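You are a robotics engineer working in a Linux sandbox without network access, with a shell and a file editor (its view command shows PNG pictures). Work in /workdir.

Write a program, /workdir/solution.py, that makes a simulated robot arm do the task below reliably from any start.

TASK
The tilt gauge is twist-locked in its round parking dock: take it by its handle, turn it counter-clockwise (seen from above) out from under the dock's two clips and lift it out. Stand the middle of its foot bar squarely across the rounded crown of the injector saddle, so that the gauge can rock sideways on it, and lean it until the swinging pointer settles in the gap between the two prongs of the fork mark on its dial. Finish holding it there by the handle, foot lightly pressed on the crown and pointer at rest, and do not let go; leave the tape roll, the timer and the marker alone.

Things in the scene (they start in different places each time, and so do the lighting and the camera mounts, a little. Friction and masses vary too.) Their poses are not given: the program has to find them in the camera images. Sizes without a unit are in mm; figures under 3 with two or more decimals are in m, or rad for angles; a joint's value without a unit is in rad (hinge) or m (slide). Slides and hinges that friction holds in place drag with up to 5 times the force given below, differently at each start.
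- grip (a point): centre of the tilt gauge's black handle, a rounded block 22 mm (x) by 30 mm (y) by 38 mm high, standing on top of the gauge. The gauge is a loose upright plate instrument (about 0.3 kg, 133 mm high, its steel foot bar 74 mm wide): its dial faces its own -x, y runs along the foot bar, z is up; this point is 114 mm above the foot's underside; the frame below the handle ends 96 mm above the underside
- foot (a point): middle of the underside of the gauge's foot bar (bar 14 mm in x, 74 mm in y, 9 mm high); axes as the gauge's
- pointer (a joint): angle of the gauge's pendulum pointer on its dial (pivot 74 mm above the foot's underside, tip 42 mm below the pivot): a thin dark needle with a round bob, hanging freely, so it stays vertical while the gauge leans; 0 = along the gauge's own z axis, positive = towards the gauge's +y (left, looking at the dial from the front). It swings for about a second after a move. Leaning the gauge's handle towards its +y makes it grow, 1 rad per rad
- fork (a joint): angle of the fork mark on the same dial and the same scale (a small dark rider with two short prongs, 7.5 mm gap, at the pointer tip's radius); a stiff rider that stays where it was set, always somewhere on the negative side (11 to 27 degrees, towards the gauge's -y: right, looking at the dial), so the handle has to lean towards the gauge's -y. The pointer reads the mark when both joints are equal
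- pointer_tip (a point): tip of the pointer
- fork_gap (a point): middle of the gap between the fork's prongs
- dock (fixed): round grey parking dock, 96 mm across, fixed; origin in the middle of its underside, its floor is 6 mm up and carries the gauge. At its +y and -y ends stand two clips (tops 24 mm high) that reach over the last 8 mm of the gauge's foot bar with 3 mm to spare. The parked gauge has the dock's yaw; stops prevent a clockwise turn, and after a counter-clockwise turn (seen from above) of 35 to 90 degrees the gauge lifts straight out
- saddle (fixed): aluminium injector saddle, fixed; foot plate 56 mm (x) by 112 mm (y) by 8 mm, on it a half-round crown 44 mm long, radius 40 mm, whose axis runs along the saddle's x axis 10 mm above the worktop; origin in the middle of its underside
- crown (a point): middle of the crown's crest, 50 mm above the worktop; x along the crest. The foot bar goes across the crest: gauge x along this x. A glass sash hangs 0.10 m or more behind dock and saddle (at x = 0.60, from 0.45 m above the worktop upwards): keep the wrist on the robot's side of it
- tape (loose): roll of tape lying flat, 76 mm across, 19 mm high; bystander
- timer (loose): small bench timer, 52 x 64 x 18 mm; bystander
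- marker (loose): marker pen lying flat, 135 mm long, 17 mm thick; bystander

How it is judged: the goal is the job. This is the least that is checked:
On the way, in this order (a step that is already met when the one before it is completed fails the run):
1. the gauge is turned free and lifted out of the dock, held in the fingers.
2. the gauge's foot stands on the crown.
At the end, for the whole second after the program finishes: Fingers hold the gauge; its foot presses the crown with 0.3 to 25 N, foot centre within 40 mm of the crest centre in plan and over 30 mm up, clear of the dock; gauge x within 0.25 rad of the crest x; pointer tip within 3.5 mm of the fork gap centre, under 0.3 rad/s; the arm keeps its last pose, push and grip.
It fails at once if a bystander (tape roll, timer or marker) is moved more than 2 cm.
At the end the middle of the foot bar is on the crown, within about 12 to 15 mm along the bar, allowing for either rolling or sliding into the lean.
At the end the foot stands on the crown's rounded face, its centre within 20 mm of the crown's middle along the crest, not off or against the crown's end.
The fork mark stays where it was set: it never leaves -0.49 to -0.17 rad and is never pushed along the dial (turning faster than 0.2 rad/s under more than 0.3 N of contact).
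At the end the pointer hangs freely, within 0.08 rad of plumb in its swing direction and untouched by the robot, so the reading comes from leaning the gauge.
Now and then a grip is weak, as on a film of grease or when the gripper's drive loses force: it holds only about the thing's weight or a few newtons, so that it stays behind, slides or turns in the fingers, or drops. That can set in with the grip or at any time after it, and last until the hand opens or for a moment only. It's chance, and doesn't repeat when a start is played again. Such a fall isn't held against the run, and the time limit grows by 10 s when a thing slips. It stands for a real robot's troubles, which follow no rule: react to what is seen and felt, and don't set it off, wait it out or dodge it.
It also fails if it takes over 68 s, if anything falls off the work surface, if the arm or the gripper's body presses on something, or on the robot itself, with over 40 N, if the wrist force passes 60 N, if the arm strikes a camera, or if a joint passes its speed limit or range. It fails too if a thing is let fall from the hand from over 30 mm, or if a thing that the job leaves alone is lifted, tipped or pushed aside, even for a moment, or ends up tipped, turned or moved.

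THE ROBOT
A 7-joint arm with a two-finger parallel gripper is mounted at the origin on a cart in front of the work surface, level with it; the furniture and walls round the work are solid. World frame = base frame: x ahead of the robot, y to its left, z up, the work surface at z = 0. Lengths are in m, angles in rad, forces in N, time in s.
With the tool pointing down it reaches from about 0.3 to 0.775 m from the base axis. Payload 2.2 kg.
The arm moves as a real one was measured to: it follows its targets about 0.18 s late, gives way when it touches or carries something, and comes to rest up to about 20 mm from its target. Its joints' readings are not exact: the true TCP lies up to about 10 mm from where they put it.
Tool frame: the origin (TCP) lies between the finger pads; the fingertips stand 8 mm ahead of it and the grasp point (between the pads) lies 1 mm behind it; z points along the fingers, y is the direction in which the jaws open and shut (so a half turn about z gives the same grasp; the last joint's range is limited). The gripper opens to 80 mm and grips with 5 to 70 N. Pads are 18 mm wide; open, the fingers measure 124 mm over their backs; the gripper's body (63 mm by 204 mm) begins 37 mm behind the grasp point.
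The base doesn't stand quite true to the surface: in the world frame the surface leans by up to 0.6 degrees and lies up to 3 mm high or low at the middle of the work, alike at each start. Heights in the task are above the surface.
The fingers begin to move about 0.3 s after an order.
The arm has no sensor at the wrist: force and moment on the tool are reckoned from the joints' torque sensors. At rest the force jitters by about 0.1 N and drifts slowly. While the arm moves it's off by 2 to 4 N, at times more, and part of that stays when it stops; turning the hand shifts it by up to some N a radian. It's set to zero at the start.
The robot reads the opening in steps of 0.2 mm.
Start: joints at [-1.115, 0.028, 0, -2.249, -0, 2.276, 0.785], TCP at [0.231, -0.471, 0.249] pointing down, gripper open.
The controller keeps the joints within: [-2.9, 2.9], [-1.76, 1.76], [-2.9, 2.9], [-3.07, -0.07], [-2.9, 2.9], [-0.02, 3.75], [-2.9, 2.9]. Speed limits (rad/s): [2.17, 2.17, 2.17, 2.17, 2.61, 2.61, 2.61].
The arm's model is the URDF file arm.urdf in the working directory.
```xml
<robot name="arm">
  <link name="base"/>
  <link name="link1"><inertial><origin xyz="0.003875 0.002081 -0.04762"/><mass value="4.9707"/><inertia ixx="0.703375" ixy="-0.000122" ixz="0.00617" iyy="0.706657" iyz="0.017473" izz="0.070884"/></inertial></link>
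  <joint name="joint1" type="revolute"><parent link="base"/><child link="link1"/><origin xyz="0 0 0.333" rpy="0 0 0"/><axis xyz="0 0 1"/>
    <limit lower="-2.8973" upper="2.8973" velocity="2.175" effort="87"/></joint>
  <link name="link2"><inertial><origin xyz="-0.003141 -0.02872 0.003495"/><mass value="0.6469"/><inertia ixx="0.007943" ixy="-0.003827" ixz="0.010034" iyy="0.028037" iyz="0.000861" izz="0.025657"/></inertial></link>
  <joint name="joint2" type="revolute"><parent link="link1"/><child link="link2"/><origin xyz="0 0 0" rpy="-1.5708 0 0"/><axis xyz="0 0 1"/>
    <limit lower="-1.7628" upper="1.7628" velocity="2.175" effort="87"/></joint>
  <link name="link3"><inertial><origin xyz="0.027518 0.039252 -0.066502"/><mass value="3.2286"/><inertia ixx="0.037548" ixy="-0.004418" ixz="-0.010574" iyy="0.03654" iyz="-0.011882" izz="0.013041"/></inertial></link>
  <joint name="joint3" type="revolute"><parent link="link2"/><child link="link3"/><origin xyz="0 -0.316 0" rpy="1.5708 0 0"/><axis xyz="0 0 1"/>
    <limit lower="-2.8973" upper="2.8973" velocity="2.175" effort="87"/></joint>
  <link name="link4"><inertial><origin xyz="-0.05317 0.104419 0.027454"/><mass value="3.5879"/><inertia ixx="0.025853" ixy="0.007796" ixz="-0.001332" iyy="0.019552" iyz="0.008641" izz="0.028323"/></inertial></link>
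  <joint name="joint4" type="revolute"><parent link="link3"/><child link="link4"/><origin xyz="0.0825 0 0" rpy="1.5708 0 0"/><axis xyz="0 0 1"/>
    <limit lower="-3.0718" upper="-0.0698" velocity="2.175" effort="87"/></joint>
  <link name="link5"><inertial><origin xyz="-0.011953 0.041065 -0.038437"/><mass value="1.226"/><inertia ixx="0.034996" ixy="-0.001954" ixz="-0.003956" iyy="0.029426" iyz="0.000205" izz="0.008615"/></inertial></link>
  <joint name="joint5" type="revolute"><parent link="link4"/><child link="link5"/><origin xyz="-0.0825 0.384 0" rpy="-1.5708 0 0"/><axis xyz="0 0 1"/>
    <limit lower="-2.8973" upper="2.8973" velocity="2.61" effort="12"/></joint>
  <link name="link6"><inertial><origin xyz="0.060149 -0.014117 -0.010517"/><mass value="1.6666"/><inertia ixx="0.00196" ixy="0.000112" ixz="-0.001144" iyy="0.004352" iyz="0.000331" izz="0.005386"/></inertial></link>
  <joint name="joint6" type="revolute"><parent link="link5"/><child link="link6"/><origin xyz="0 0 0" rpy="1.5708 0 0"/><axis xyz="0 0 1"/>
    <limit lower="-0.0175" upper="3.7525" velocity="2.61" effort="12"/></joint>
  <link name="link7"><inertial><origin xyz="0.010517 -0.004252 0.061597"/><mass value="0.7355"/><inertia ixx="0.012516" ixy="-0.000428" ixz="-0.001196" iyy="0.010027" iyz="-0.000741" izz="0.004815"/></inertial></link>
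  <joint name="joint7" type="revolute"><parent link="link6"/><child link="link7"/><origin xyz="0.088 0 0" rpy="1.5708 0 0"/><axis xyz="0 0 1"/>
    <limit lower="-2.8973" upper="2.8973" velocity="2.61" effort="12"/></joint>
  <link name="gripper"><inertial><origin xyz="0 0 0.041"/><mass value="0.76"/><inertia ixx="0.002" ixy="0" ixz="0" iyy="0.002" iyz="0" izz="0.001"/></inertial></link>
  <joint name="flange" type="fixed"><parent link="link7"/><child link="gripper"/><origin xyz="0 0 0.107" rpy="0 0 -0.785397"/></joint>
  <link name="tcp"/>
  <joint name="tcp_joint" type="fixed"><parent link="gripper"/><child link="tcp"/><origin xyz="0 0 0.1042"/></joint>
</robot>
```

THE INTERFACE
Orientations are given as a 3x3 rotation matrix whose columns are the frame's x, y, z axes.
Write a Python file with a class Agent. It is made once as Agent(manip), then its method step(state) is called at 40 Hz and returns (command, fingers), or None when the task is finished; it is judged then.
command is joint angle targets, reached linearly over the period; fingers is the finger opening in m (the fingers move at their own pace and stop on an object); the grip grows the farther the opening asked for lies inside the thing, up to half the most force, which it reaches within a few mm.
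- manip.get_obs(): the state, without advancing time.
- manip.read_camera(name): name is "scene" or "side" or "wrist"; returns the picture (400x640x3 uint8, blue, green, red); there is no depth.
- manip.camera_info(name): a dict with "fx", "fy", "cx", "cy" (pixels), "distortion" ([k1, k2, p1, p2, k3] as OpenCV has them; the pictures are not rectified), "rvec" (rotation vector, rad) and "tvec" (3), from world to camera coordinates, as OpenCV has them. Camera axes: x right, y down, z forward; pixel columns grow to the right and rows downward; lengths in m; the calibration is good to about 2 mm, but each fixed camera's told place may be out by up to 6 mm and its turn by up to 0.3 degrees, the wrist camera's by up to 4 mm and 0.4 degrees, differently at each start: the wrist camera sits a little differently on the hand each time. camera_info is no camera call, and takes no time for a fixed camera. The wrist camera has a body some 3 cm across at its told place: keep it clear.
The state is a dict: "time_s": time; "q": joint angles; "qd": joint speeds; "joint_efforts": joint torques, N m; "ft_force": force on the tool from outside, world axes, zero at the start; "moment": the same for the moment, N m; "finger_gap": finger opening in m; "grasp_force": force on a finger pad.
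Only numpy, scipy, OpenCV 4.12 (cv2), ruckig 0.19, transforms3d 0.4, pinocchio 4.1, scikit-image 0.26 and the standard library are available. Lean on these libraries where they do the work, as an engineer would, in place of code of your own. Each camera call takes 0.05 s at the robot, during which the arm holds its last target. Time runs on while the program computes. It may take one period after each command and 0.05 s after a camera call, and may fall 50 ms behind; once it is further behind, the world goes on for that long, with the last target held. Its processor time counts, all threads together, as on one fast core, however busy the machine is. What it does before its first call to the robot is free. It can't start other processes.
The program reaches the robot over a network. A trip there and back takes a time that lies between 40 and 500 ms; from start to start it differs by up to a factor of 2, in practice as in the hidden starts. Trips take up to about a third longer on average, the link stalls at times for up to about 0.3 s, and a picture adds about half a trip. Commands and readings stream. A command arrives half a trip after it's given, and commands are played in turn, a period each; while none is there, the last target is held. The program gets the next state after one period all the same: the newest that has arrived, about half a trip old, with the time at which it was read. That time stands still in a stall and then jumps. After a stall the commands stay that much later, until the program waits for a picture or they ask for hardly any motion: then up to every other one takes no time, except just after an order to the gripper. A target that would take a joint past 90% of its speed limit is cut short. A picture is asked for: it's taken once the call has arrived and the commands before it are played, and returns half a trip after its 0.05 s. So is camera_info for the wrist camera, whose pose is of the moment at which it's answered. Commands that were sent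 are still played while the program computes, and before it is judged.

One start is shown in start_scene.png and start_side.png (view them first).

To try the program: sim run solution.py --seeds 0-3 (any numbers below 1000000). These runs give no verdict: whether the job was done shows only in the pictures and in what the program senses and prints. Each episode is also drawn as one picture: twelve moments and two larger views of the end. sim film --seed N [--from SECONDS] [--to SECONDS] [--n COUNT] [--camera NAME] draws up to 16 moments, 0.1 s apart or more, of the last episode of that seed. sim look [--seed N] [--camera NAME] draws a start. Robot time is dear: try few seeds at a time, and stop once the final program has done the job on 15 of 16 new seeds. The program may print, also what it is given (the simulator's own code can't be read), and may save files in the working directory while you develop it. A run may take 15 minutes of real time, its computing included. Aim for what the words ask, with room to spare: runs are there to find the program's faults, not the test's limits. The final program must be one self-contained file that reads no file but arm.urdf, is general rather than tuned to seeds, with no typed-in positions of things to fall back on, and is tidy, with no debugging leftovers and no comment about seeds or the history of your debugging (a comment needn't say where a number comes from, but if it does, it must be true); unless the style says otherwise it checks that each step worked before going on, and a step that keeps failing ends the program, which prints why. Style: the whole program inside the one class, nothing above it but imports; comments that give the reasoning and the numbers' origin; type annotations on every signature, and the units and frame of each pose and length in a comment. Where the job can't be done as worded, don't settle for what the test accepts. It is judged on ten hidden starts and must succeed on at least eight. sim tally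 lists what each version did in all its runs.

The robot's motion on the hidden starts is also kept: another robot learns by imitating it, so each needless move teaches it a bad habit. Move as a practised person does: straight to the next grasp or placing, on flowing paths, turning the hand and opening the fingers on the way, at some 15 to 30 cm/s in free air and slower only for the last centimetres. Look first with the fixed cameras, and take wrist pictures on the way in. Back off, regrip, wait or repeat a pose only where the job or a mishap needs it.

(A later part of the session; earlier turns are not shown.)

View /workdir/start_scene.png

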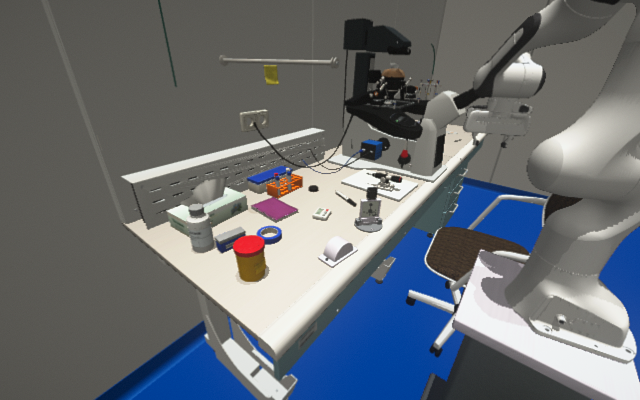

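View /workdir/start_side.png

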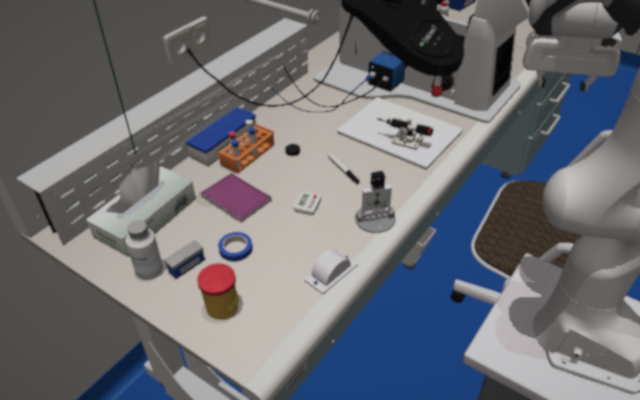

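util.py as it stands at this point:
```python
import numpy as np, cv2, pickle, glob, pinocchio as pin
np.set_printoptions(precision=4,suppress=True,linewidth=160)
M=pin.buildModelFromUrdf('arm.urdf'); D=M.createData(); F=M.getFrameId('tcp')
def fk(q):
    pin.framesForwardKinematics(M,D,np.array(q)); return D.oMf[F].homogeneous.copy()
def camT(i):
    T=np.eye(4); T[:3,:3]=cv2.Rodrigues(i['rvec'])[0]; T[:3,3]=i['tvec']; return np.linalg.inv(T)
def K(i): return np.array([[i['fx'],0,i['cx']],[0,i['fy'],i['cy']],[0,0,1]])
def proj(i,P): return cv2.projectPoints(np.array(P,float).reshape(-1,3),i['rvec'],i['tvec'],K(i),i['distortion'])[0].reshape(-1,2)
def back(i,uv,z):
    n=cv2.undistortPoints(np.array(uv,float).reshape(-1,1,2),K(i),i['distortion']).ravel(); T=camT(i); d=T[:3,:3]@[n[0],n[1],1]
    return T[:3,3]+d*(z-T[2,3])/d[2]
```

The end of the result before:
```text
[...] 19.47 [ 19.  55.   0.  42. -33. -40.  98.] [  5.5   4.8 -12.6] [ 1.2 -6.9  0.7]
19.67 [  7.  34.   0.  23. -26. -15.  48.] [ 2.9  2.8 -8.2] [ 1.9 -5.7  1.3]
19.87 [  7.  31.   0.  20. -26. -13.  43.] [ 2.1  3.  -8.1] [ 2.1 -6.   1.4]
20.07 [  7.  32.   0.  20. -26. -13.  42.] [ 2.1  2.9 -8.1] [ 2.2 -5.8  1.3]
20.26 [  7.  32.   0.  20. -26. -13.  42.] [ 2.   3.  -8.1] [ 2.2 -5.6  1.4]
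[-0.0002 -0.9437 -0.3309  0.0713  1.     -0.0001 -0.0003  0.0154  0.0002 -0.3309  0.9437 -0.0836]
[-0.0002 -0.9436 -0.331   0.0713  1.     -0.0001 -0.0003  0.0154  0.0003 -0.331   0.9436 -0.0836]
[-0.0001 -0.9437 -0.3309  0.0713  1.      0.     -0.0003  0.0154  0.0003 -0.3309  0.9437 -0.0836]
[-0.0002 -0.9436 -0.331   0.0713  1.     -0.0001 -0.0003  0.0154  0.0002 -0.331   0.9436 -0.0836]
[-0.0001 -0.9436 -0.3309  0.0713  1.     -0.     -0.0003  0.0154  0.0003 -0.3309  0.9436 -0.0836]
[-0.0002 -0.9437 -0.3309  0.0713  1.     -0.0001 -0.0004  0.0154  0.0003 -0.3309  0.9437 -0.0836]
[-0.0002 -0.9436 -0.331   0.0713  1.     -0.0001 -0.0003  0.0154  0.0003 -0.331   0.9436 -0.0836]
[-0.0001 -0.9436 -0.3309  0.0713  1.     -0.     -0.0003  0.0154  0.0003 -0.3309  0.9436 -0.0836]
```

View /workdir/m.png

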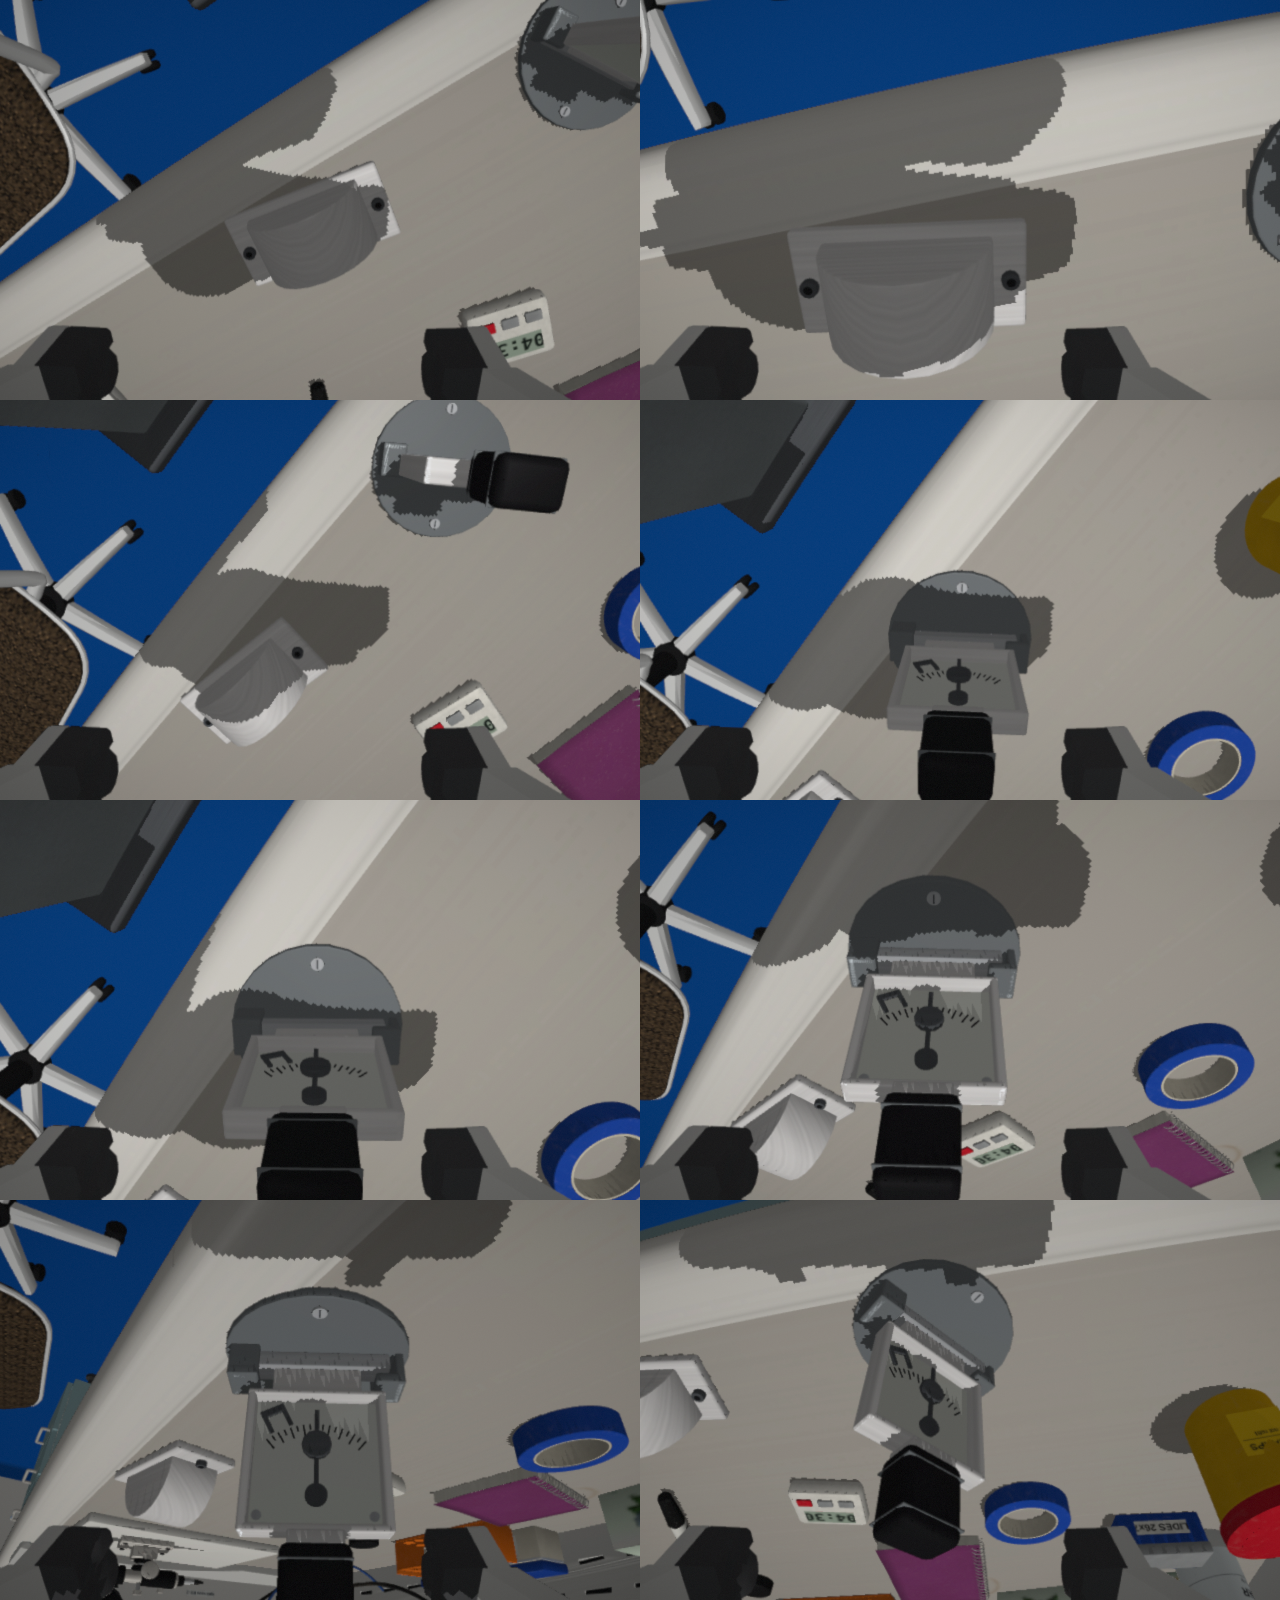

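```bash
cd /workdir; cat > idf.py <<'E'
from util import *
p,l=pickle.load(open('data/ex.pkl','rb'))
t=np.array([a[0]['time_s'] for a in l]);q=np.array([a[0]['q'] for a in l]);c=np.array([a[1] for a in l]);qd=np.array([a[0]['qd'] for a in l])
Kq=np.diag([40,30,50,25,35,25,10.])
for kx in (750,400):
  Kx=np.diag([kx]*3+[15]*3)
  for i in list(np.where(np.diff(t)>.2)[0])+[len(t)-1]:
    J=pin.computeFrameJacobian(M,D,q[i],F,pin.LOCAL_WORLD_ALIGNED)
    print(round(t[i],1),((Kq+J.T@Kx@J)@(c[i]-q[i])).round(2),np.sign((q[i]-q[i-40]).round(3)), (l[i][0]['joint_efforts']-pin.computeGeneralizedGravity(M,D,q[i])).round(2), l[i][0]['moment'].round(2))
print(np.diff(t)[:200])
E
python idf.py; python -c "
from util import *
p,l=pickle.load(open('data/ex.pkl','rb'))
def z(k,x,y): return cv2.resize(np.clip(p[k][0][y:y+240,x:x+240]*1.8,0,255).astype('u1'),None,fx=3.5,fy=3.5,interpolation=cv2.INTER_CUBIC)
cv2.imwrite('m.png',np.vstack([np.hstack([z(6,200,130),z(4,200,140)]),np.hstack([z(7,170,60),z(1,145,160)])]))"
```

View /workdir/m.png

```text
3.5 [ 0.21 -3.6  -0.4   1.3  -0.27  0.79 -0.52] [ 1. -1.  0. -1.  0.  1. -1.] [ 3.4  -2.74  2.63 -0.01  1.08  0.32 -0.2 ] [-1.34 -0.2   0.35]
5.7 [ 0.41 -2.94 -0.27  4.52 -0.29  1.64 -0.52] [ 1.  1.  0.  1.  0.  1. -1.] [ 3.34 -1.13  3.    1.49  0.23  0.25 -0.38] [-1.2  -0.17  0.24]
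8.2 [ 0.06 -2.6  -0.64  0.56  0.23 -0.58  0.5 ] [ 1. -1.  0. -1.  0. -1.  1.] [ 3.   -2.28  2.05  0.85  1.48 -0.19  0.87] [-1.29 -0.09  0.39]
10.7 [ 0.31 -1.9  -0.43  4.37  0.26  1.66  0.5 ] [1. 1. 0. 1. 0. 1. 1.] [ 3.46 -1.18  2.66  4.24  1.37  1.7   0.92] [-1.53  0.22  0.42]
12.9 [-1.37 -2.09 -1.35  4.25 -0.36  1.59 -0.51] [-1.  1.  0.  1.  0.  1. -1.] [ 2.16 -1.81  2.53  3.99  0.74  1.51 -0.15] [-1.29  0.1   0.37]
15.2 [-1.23 -4.06 -1.66  0.68 -1.02 -1.26  0.47] [ 1. -1.  0. -1. -1. -1.  1.] [ 2.86 -3.4   2.76  2.48 -0.42  1.49  0.84] [-0.89  0.65 -0.08]
17.7 [ 0.02 -2.02 -0.72  3.98 -1.4  -0.65  0.45] [ 1.  1.  0.  1. -1. -1.  1.] [ 3.16 -1.17  2.85  4.45 -0.79  1.37  0.82] [-0.41  0.77 -0.32]
20.4 [-0.83 -3.65 -0.56  1.14  0.84  0.63 -0.55] [-1. -1.  0. -1.  1.  1. -1.] [ 2.04 -1.62  2.2  -0.56  0.98  1.86 -0.26] [-0.89  0.22 -0.16]
3.5 [ 0.35 -2.53 -0.25  0.63 -0.24  0.75 -0.52] [ 1. -1.  0. -1.  0.  1. -1.] [ 3.4  -2.74  2.63 -0.01  1.08  0.32 -0.2 ] [-1.34 -0.2   0.35]
5.7 [ 0.49 -1.65 -0.18  2.67 -0.28  0.96 -0.52] [ 1.  1.  0.  1.  0.  1. -1.] [ 3.34 -1.13  3.    1.49  0.23  0.25 -0.38] [-1.2  -0.17  0.24]
8.2 [ 0.03 -1.73 -0.66  0.22  0.23 -0.48  0.5 ] [ 1. -1.  0. -1.  0. -1.  1.] [ 3.   -2.28  2.05  0.85  1.48 -0.19  0.87] [-1.29 -0.09  0.39]
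10.7 [ 0.2  -0.95 -0.55  2.65  0.24  0.97  0.5 ] [1. 1. 0. 1. 0. 1. 1.] [ 3.46 -1.18  2.66  4.24  1.37  1.7   0.92] [-1.53  0.22  0.42]
12.9 [-0.71 -1.08 -0.66  2.56 -0.3   0.93 -0.51] [-1.  1.  0.  1.  0.  1. -1.] [ 2.16 -1.81  2.53  3.99  0.74  1.51 -0.15] [-1.29  0.1   0.37]
15.2 [-0.65 -2.71 -1.04  0.25 -0.96 -0.97  0.47] [ 1. -1.  0. -1. -1. -1.  1.] [ 2.86 -3.4   2.76  2.48 -0.42  1.49  0.84] [-0.89  0.65 -0.08]
17.7 [ 0.17 -1.02 -0.52  2.46 -1.15 -0.79  0.45] [ 1.  1.  0.  1. -1. -1.  1.] [ 3.16 -1.17  2.85  4.45 -0.79  1.37  0.82] [-0.41  0.77 -0.32]
20.4 [-0.49 -2.47 -0.22  0.44  0.81  0.59 -0.55] [-1. -1.  0. -1.  1.  1. -1.] [ 2.04 -1.62  2.2  -0.56  0.98  1.86 -0.26] [-0.89  0.22 -0.16]
[0.     0.0083 0.025  0.025  0.025  0.025  0.025  0.025  0.025  0.025  0.025  0.025  0.025  0.025  0.025  0.025  0.025  0.025  0.025  0.0167 0.0333 0.025
 0.025  0.025  0.025  0.025  0.025  0.025  0.025  0.025  0.025  0.025  0.025  0.025  0.025  0.025  0.025  0.025  0.025  0.025  0.025  0.025  0.025  0.025
 0.025  0.025  0.025  0.025  0.025  0.025  0.025  0.0167 0.0333 0.025  0.025  0.025  0.025  0.025  0.025  0.025  0.025  0.025  0.025  0.025  0.025  0.025
 0.025  0.025  0.025  0.025  0.025  0.0167 0.0333 0.025  0.025  0.025  0.025  0.025  0.025  0.025  0.025  0.025  0.025  0.025  0.025  0.025  0.025  0.025
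 0.025  0.025  0.025  0.025  0.025  0.025  0.025  0.025  0.025  0.025  0.025  0.025  0.025  0.025  0.025  0.025  0.025  0.025  0.025  0.025  0.025  0.025
 0.025  0.025  0.025  0.025  0.025  0.025  0.025  0.025  0.025  0.025  0.025  0.025  0.025  0.025  0.025  0.025  0.025  0.025  0.025  0.025  0.025  0.025
 0.025  0.025  0.025  0.025  0.025  0.025  0.025  0.025  0.3    0.025  0.025  0.025  0.025  0.025  0.025  0.025  0.025  0.025  0.025  0.025  0.025  0.025
 0.025  0.025  0.025  0.025  0.025  0.025  0.025  0.025  0.025  0.025  0.025  0.025  0.025  0.025  0.025  0.025  0.025  0.025  0.025  0.025  0.025  0.025
 0.0167 0.0333 0.025  0.0167 0.0333 0.025  0.025  0.025  0.025  0.025  0.025  0.025  0.025  0.025  0.025  0.025  0.025  0.025  0.025  0.025  0.025  0.025
 0.025  0.025 ]
```

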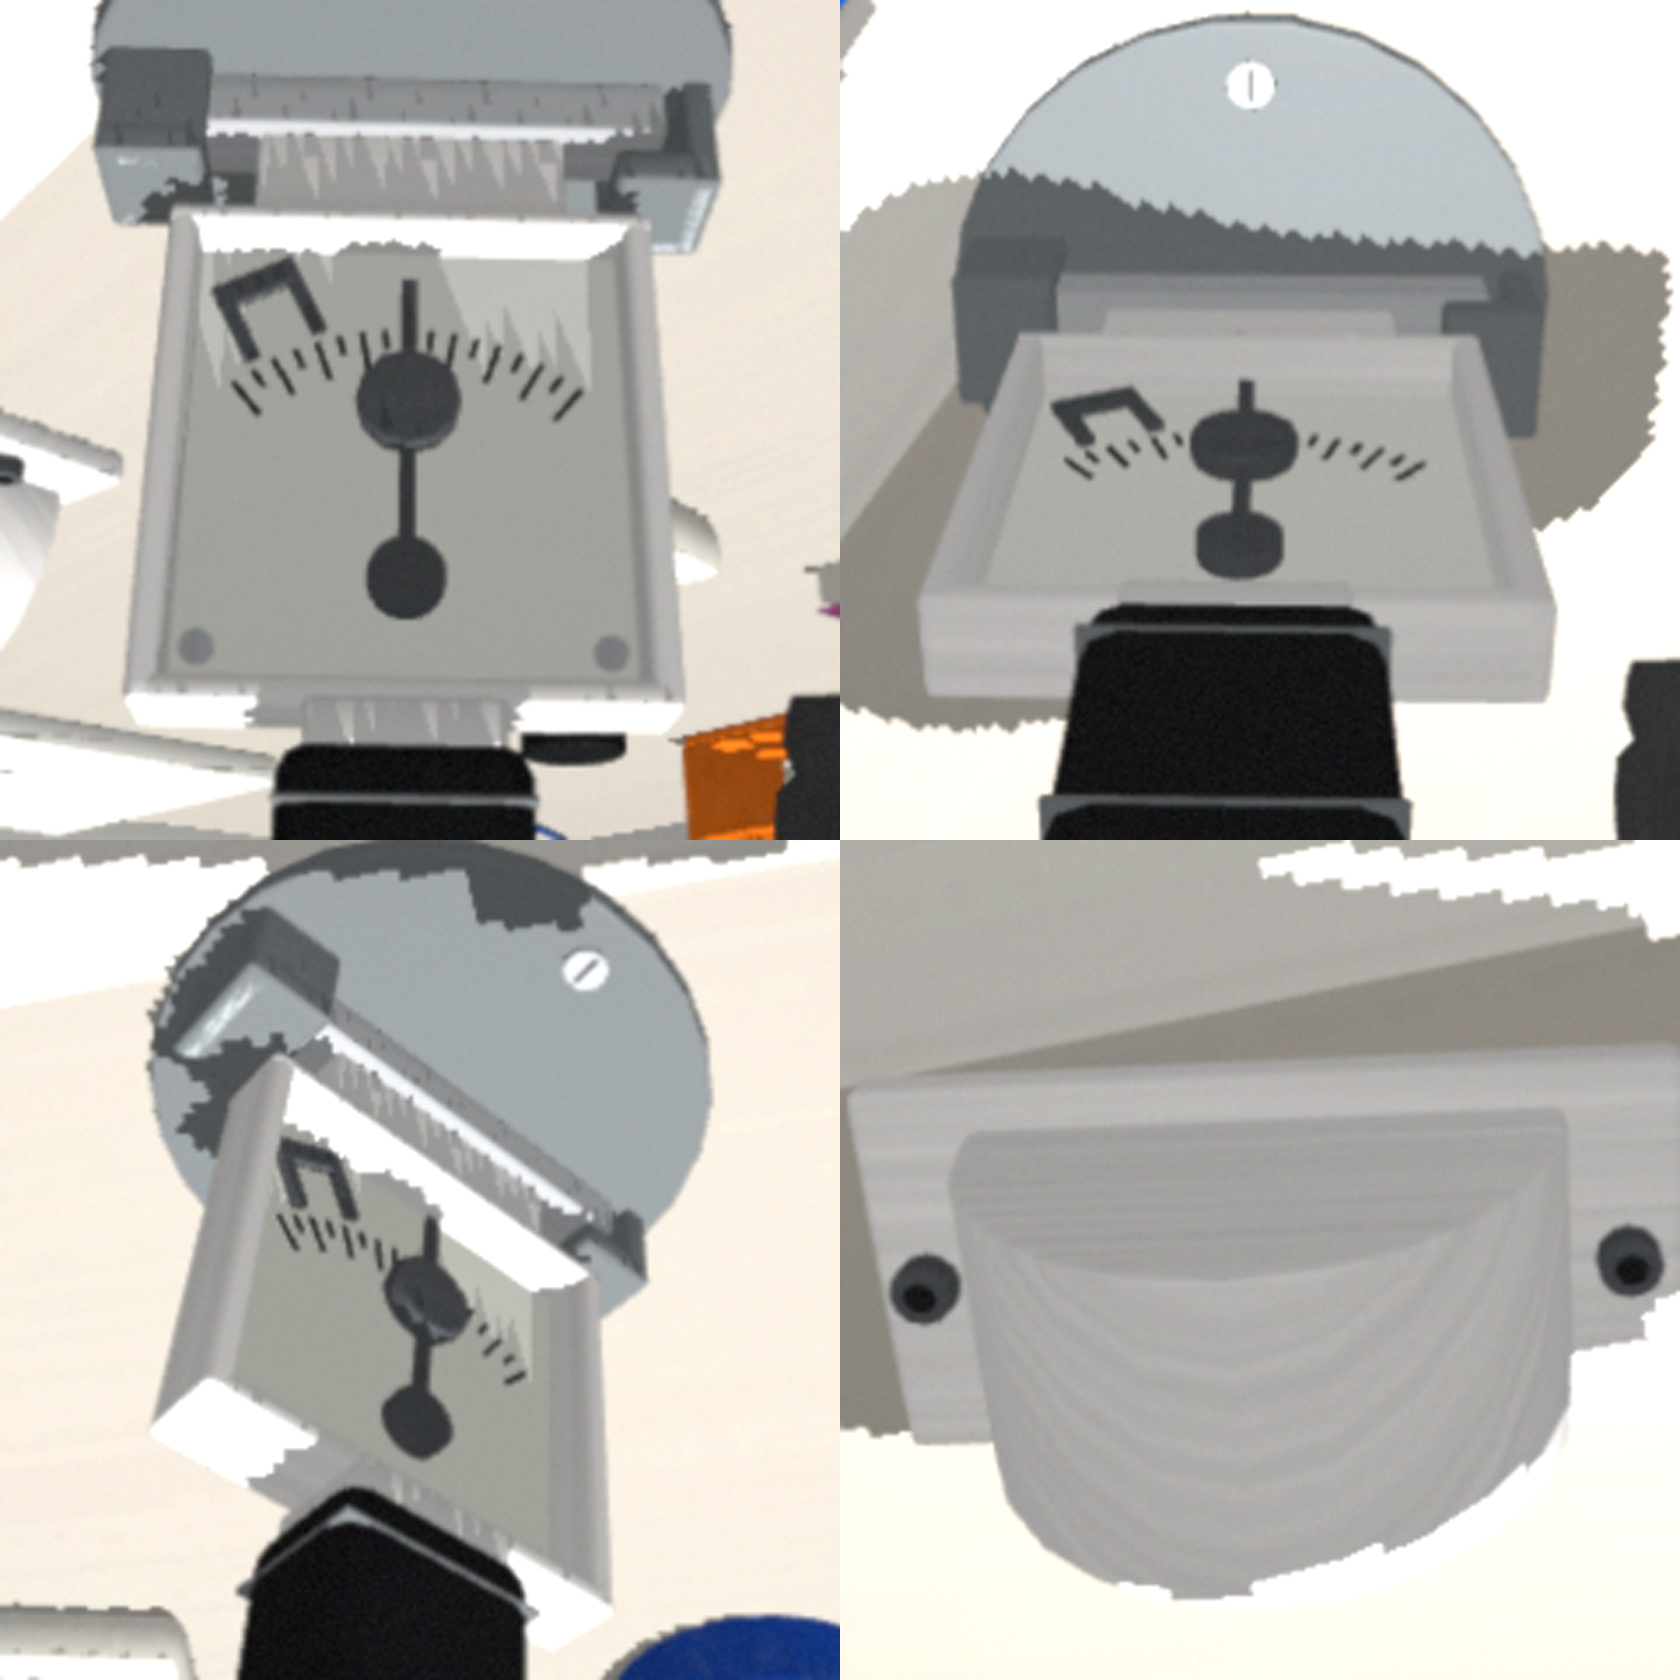

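```bash
cd /workdir; cat > tri.py <<'E'
from util import *
from scipy.optimize import least_squares
p,l=pickle.load(open('data/ex.pkl','rb'))
off={6:(200,130,0,0),4:(200,140,840,0),7:(170,60,0,840),1:(145,160,840,840)}
def px(k,u): o=off[k]; return ((u[0]-o[2]+.5)/3.5-.5+o[0],(u[1]-o[3]+.5)/3.5-.5+o[1])
def tri(ob):
    r=least_squares(lambda P:np.concatenate([proj(p[k][1],P)[0]-u for k,u in ob]),[.47,.1,.05]); return r.x,abs(r.fun).max()
pts=dict(tip=[(410,281),(1246,381),(433,1218)],hub=[(406,577),(1240,545),(417,1421)],bob=[(409,401),(1244,445),(427,1299)],
fbl=[(173,207),(1020,335),(280,1053)],fbr=[(648,218),(1477,336),(590,1268)],ftl=[(124,695),(918,598),(212,1380)],ftr=[(686,705),(1557,605),(612,1607)],
btl=[(135,724),(925,694),(150,1430)],btr=[(672,733),(1549,701),(555,1648)],fk1=[(212,288),(1051,404),(280,1153)],fk2=[(291,258),(1133,386),(335,1150)],
pr1=[(252,358),(1087,443),(298,1205)],pr2=[(321,333),(1158,428),(351,1218)],t1o=[(234,382),(1065,459),(279,1215)],t1i=[(259,413),(1091,477),(296,1249)],t2o=[(582,391),(1425,462),(524,1371)],
hb1=[(272,798),(1076,627),(350,1510)],hb2=[(538,802),(1391,630),(538,1613)],screw=[(422,-58),(1251,85),(586,970)],dbl=[(218,253),(1045,392),(285,1120)],dbr=[(590,260),(1452,396),(535,1290)])
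P={n:tri([(k,px(k,u)) for k,u in zip((6,4,7),v)]) for n,v in pts.items()}
y=P['ftr'][0]-P['ftl'][0]+P['fbr'][0]-P['fbl'][0]+P['btr'][0]-P['btl'][0]; y[2]=0;y/=np.linalg.norm(y); R=np.c_[np.cross(y,[0,0,1]),y,[0,0,1]]
o=(P['hb1'][0]+P['hb2'][0])/2+R[:,0]*.0113; o[2]=P['hub'][0][2]-.074
print(o,np.degrees(np.arctan2(R[1,0],R[0,0])))
for n,(x,e) in P.items(): print(n,(R.T@(x-o)*1000).round(1),round(e,1))
a=tri([(0,(249.5,253.5)),(1,px(1,(920,1298))),(2,(207.5,322))]);b=tri([(0,(378,205)),(1,px(1,(1632,1270))),(2,(297.5,253.5))]);print(a,b,np.linalg.norm(a[0]-b[0]))
G=np.eye(4);G[:3,:3]=R;G[:3,3]=o;np.save('data/G.npy',G)
out=[]
for k,x in ((6,-.003),(4,-.003)):
    Z,Y=np.meshgrid(np.arange(.135,-.005,-.000125),np.arange(.05,-.05,-.000125),indexing='ij')
    W=np.stack([0*Y+x,Y,Z],-1)@R.T+o
    im=cv2.remap(p[k][0],proj(p[k][1],W).reshape(*Y.shape,2).astype('f4'),None,cv2.INTER_CUBIC); im=np.clip(im*1.8,0,255).astype('u1')
    im[40::80,::4]=(0,0,255);im[::4,::80]=(0,0,255);out.append(im)
cv2.imwrite('m.png',np.hstack(out))
E
python tri.py
```

View /workdir/m.png

```text
[0.4922 0.1416 0.0156] -53.66778330312033
tip [-2.9  0.  31.5] 2.4
hub [-2.8  0.1 74. ] 2.7
bob [-2.7  0.1 49.7] 2.6
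fbl [ -5.5 -33.2  22.3] 2.8
fbr [-5.2 33.3 20.9] 3.1
ftl [ -6.2 -33.   90.6] 3.4
ftr [-6.1 33.4 90.1] 2.9
btl [  5.8 -33.3  91.1] 2.9
btr [ 5.4 33.5 91.1] 2.8
fk1 [  0.8 -27.   32.7] 2.8
fk2 [  0.9 -16.8  26. ] 2.3
pr1 [  1.6 -21.3  41.9] 2.5
pr2 [  1.4 -12.1  37.8] 2.4
t1o [  2.2 -23.7  45.4] 2.4
t1i [  2.4 -19.9  49.9] 2.5
t2o [ 1.9 24.  45.4] 2.3
hb1 [-11.3 -14.9 102.8] 2.9
hb2 [-11.3  14.9 102.6] 2.6
screw [-37.5   0.   -0.1] 2.7
dbl [  1.  -27.6  26.6] 4.0
dbr [ 3.3 28.1 23.3] 2.9
(array([ 0.4889, -0.1237,  0.0207]), np.float64(2.553132990213669)) (array([ 0.5033, -0.0285,  0.0205]), np.float64(2.5877504876819444)) 0.0962716430364657
```

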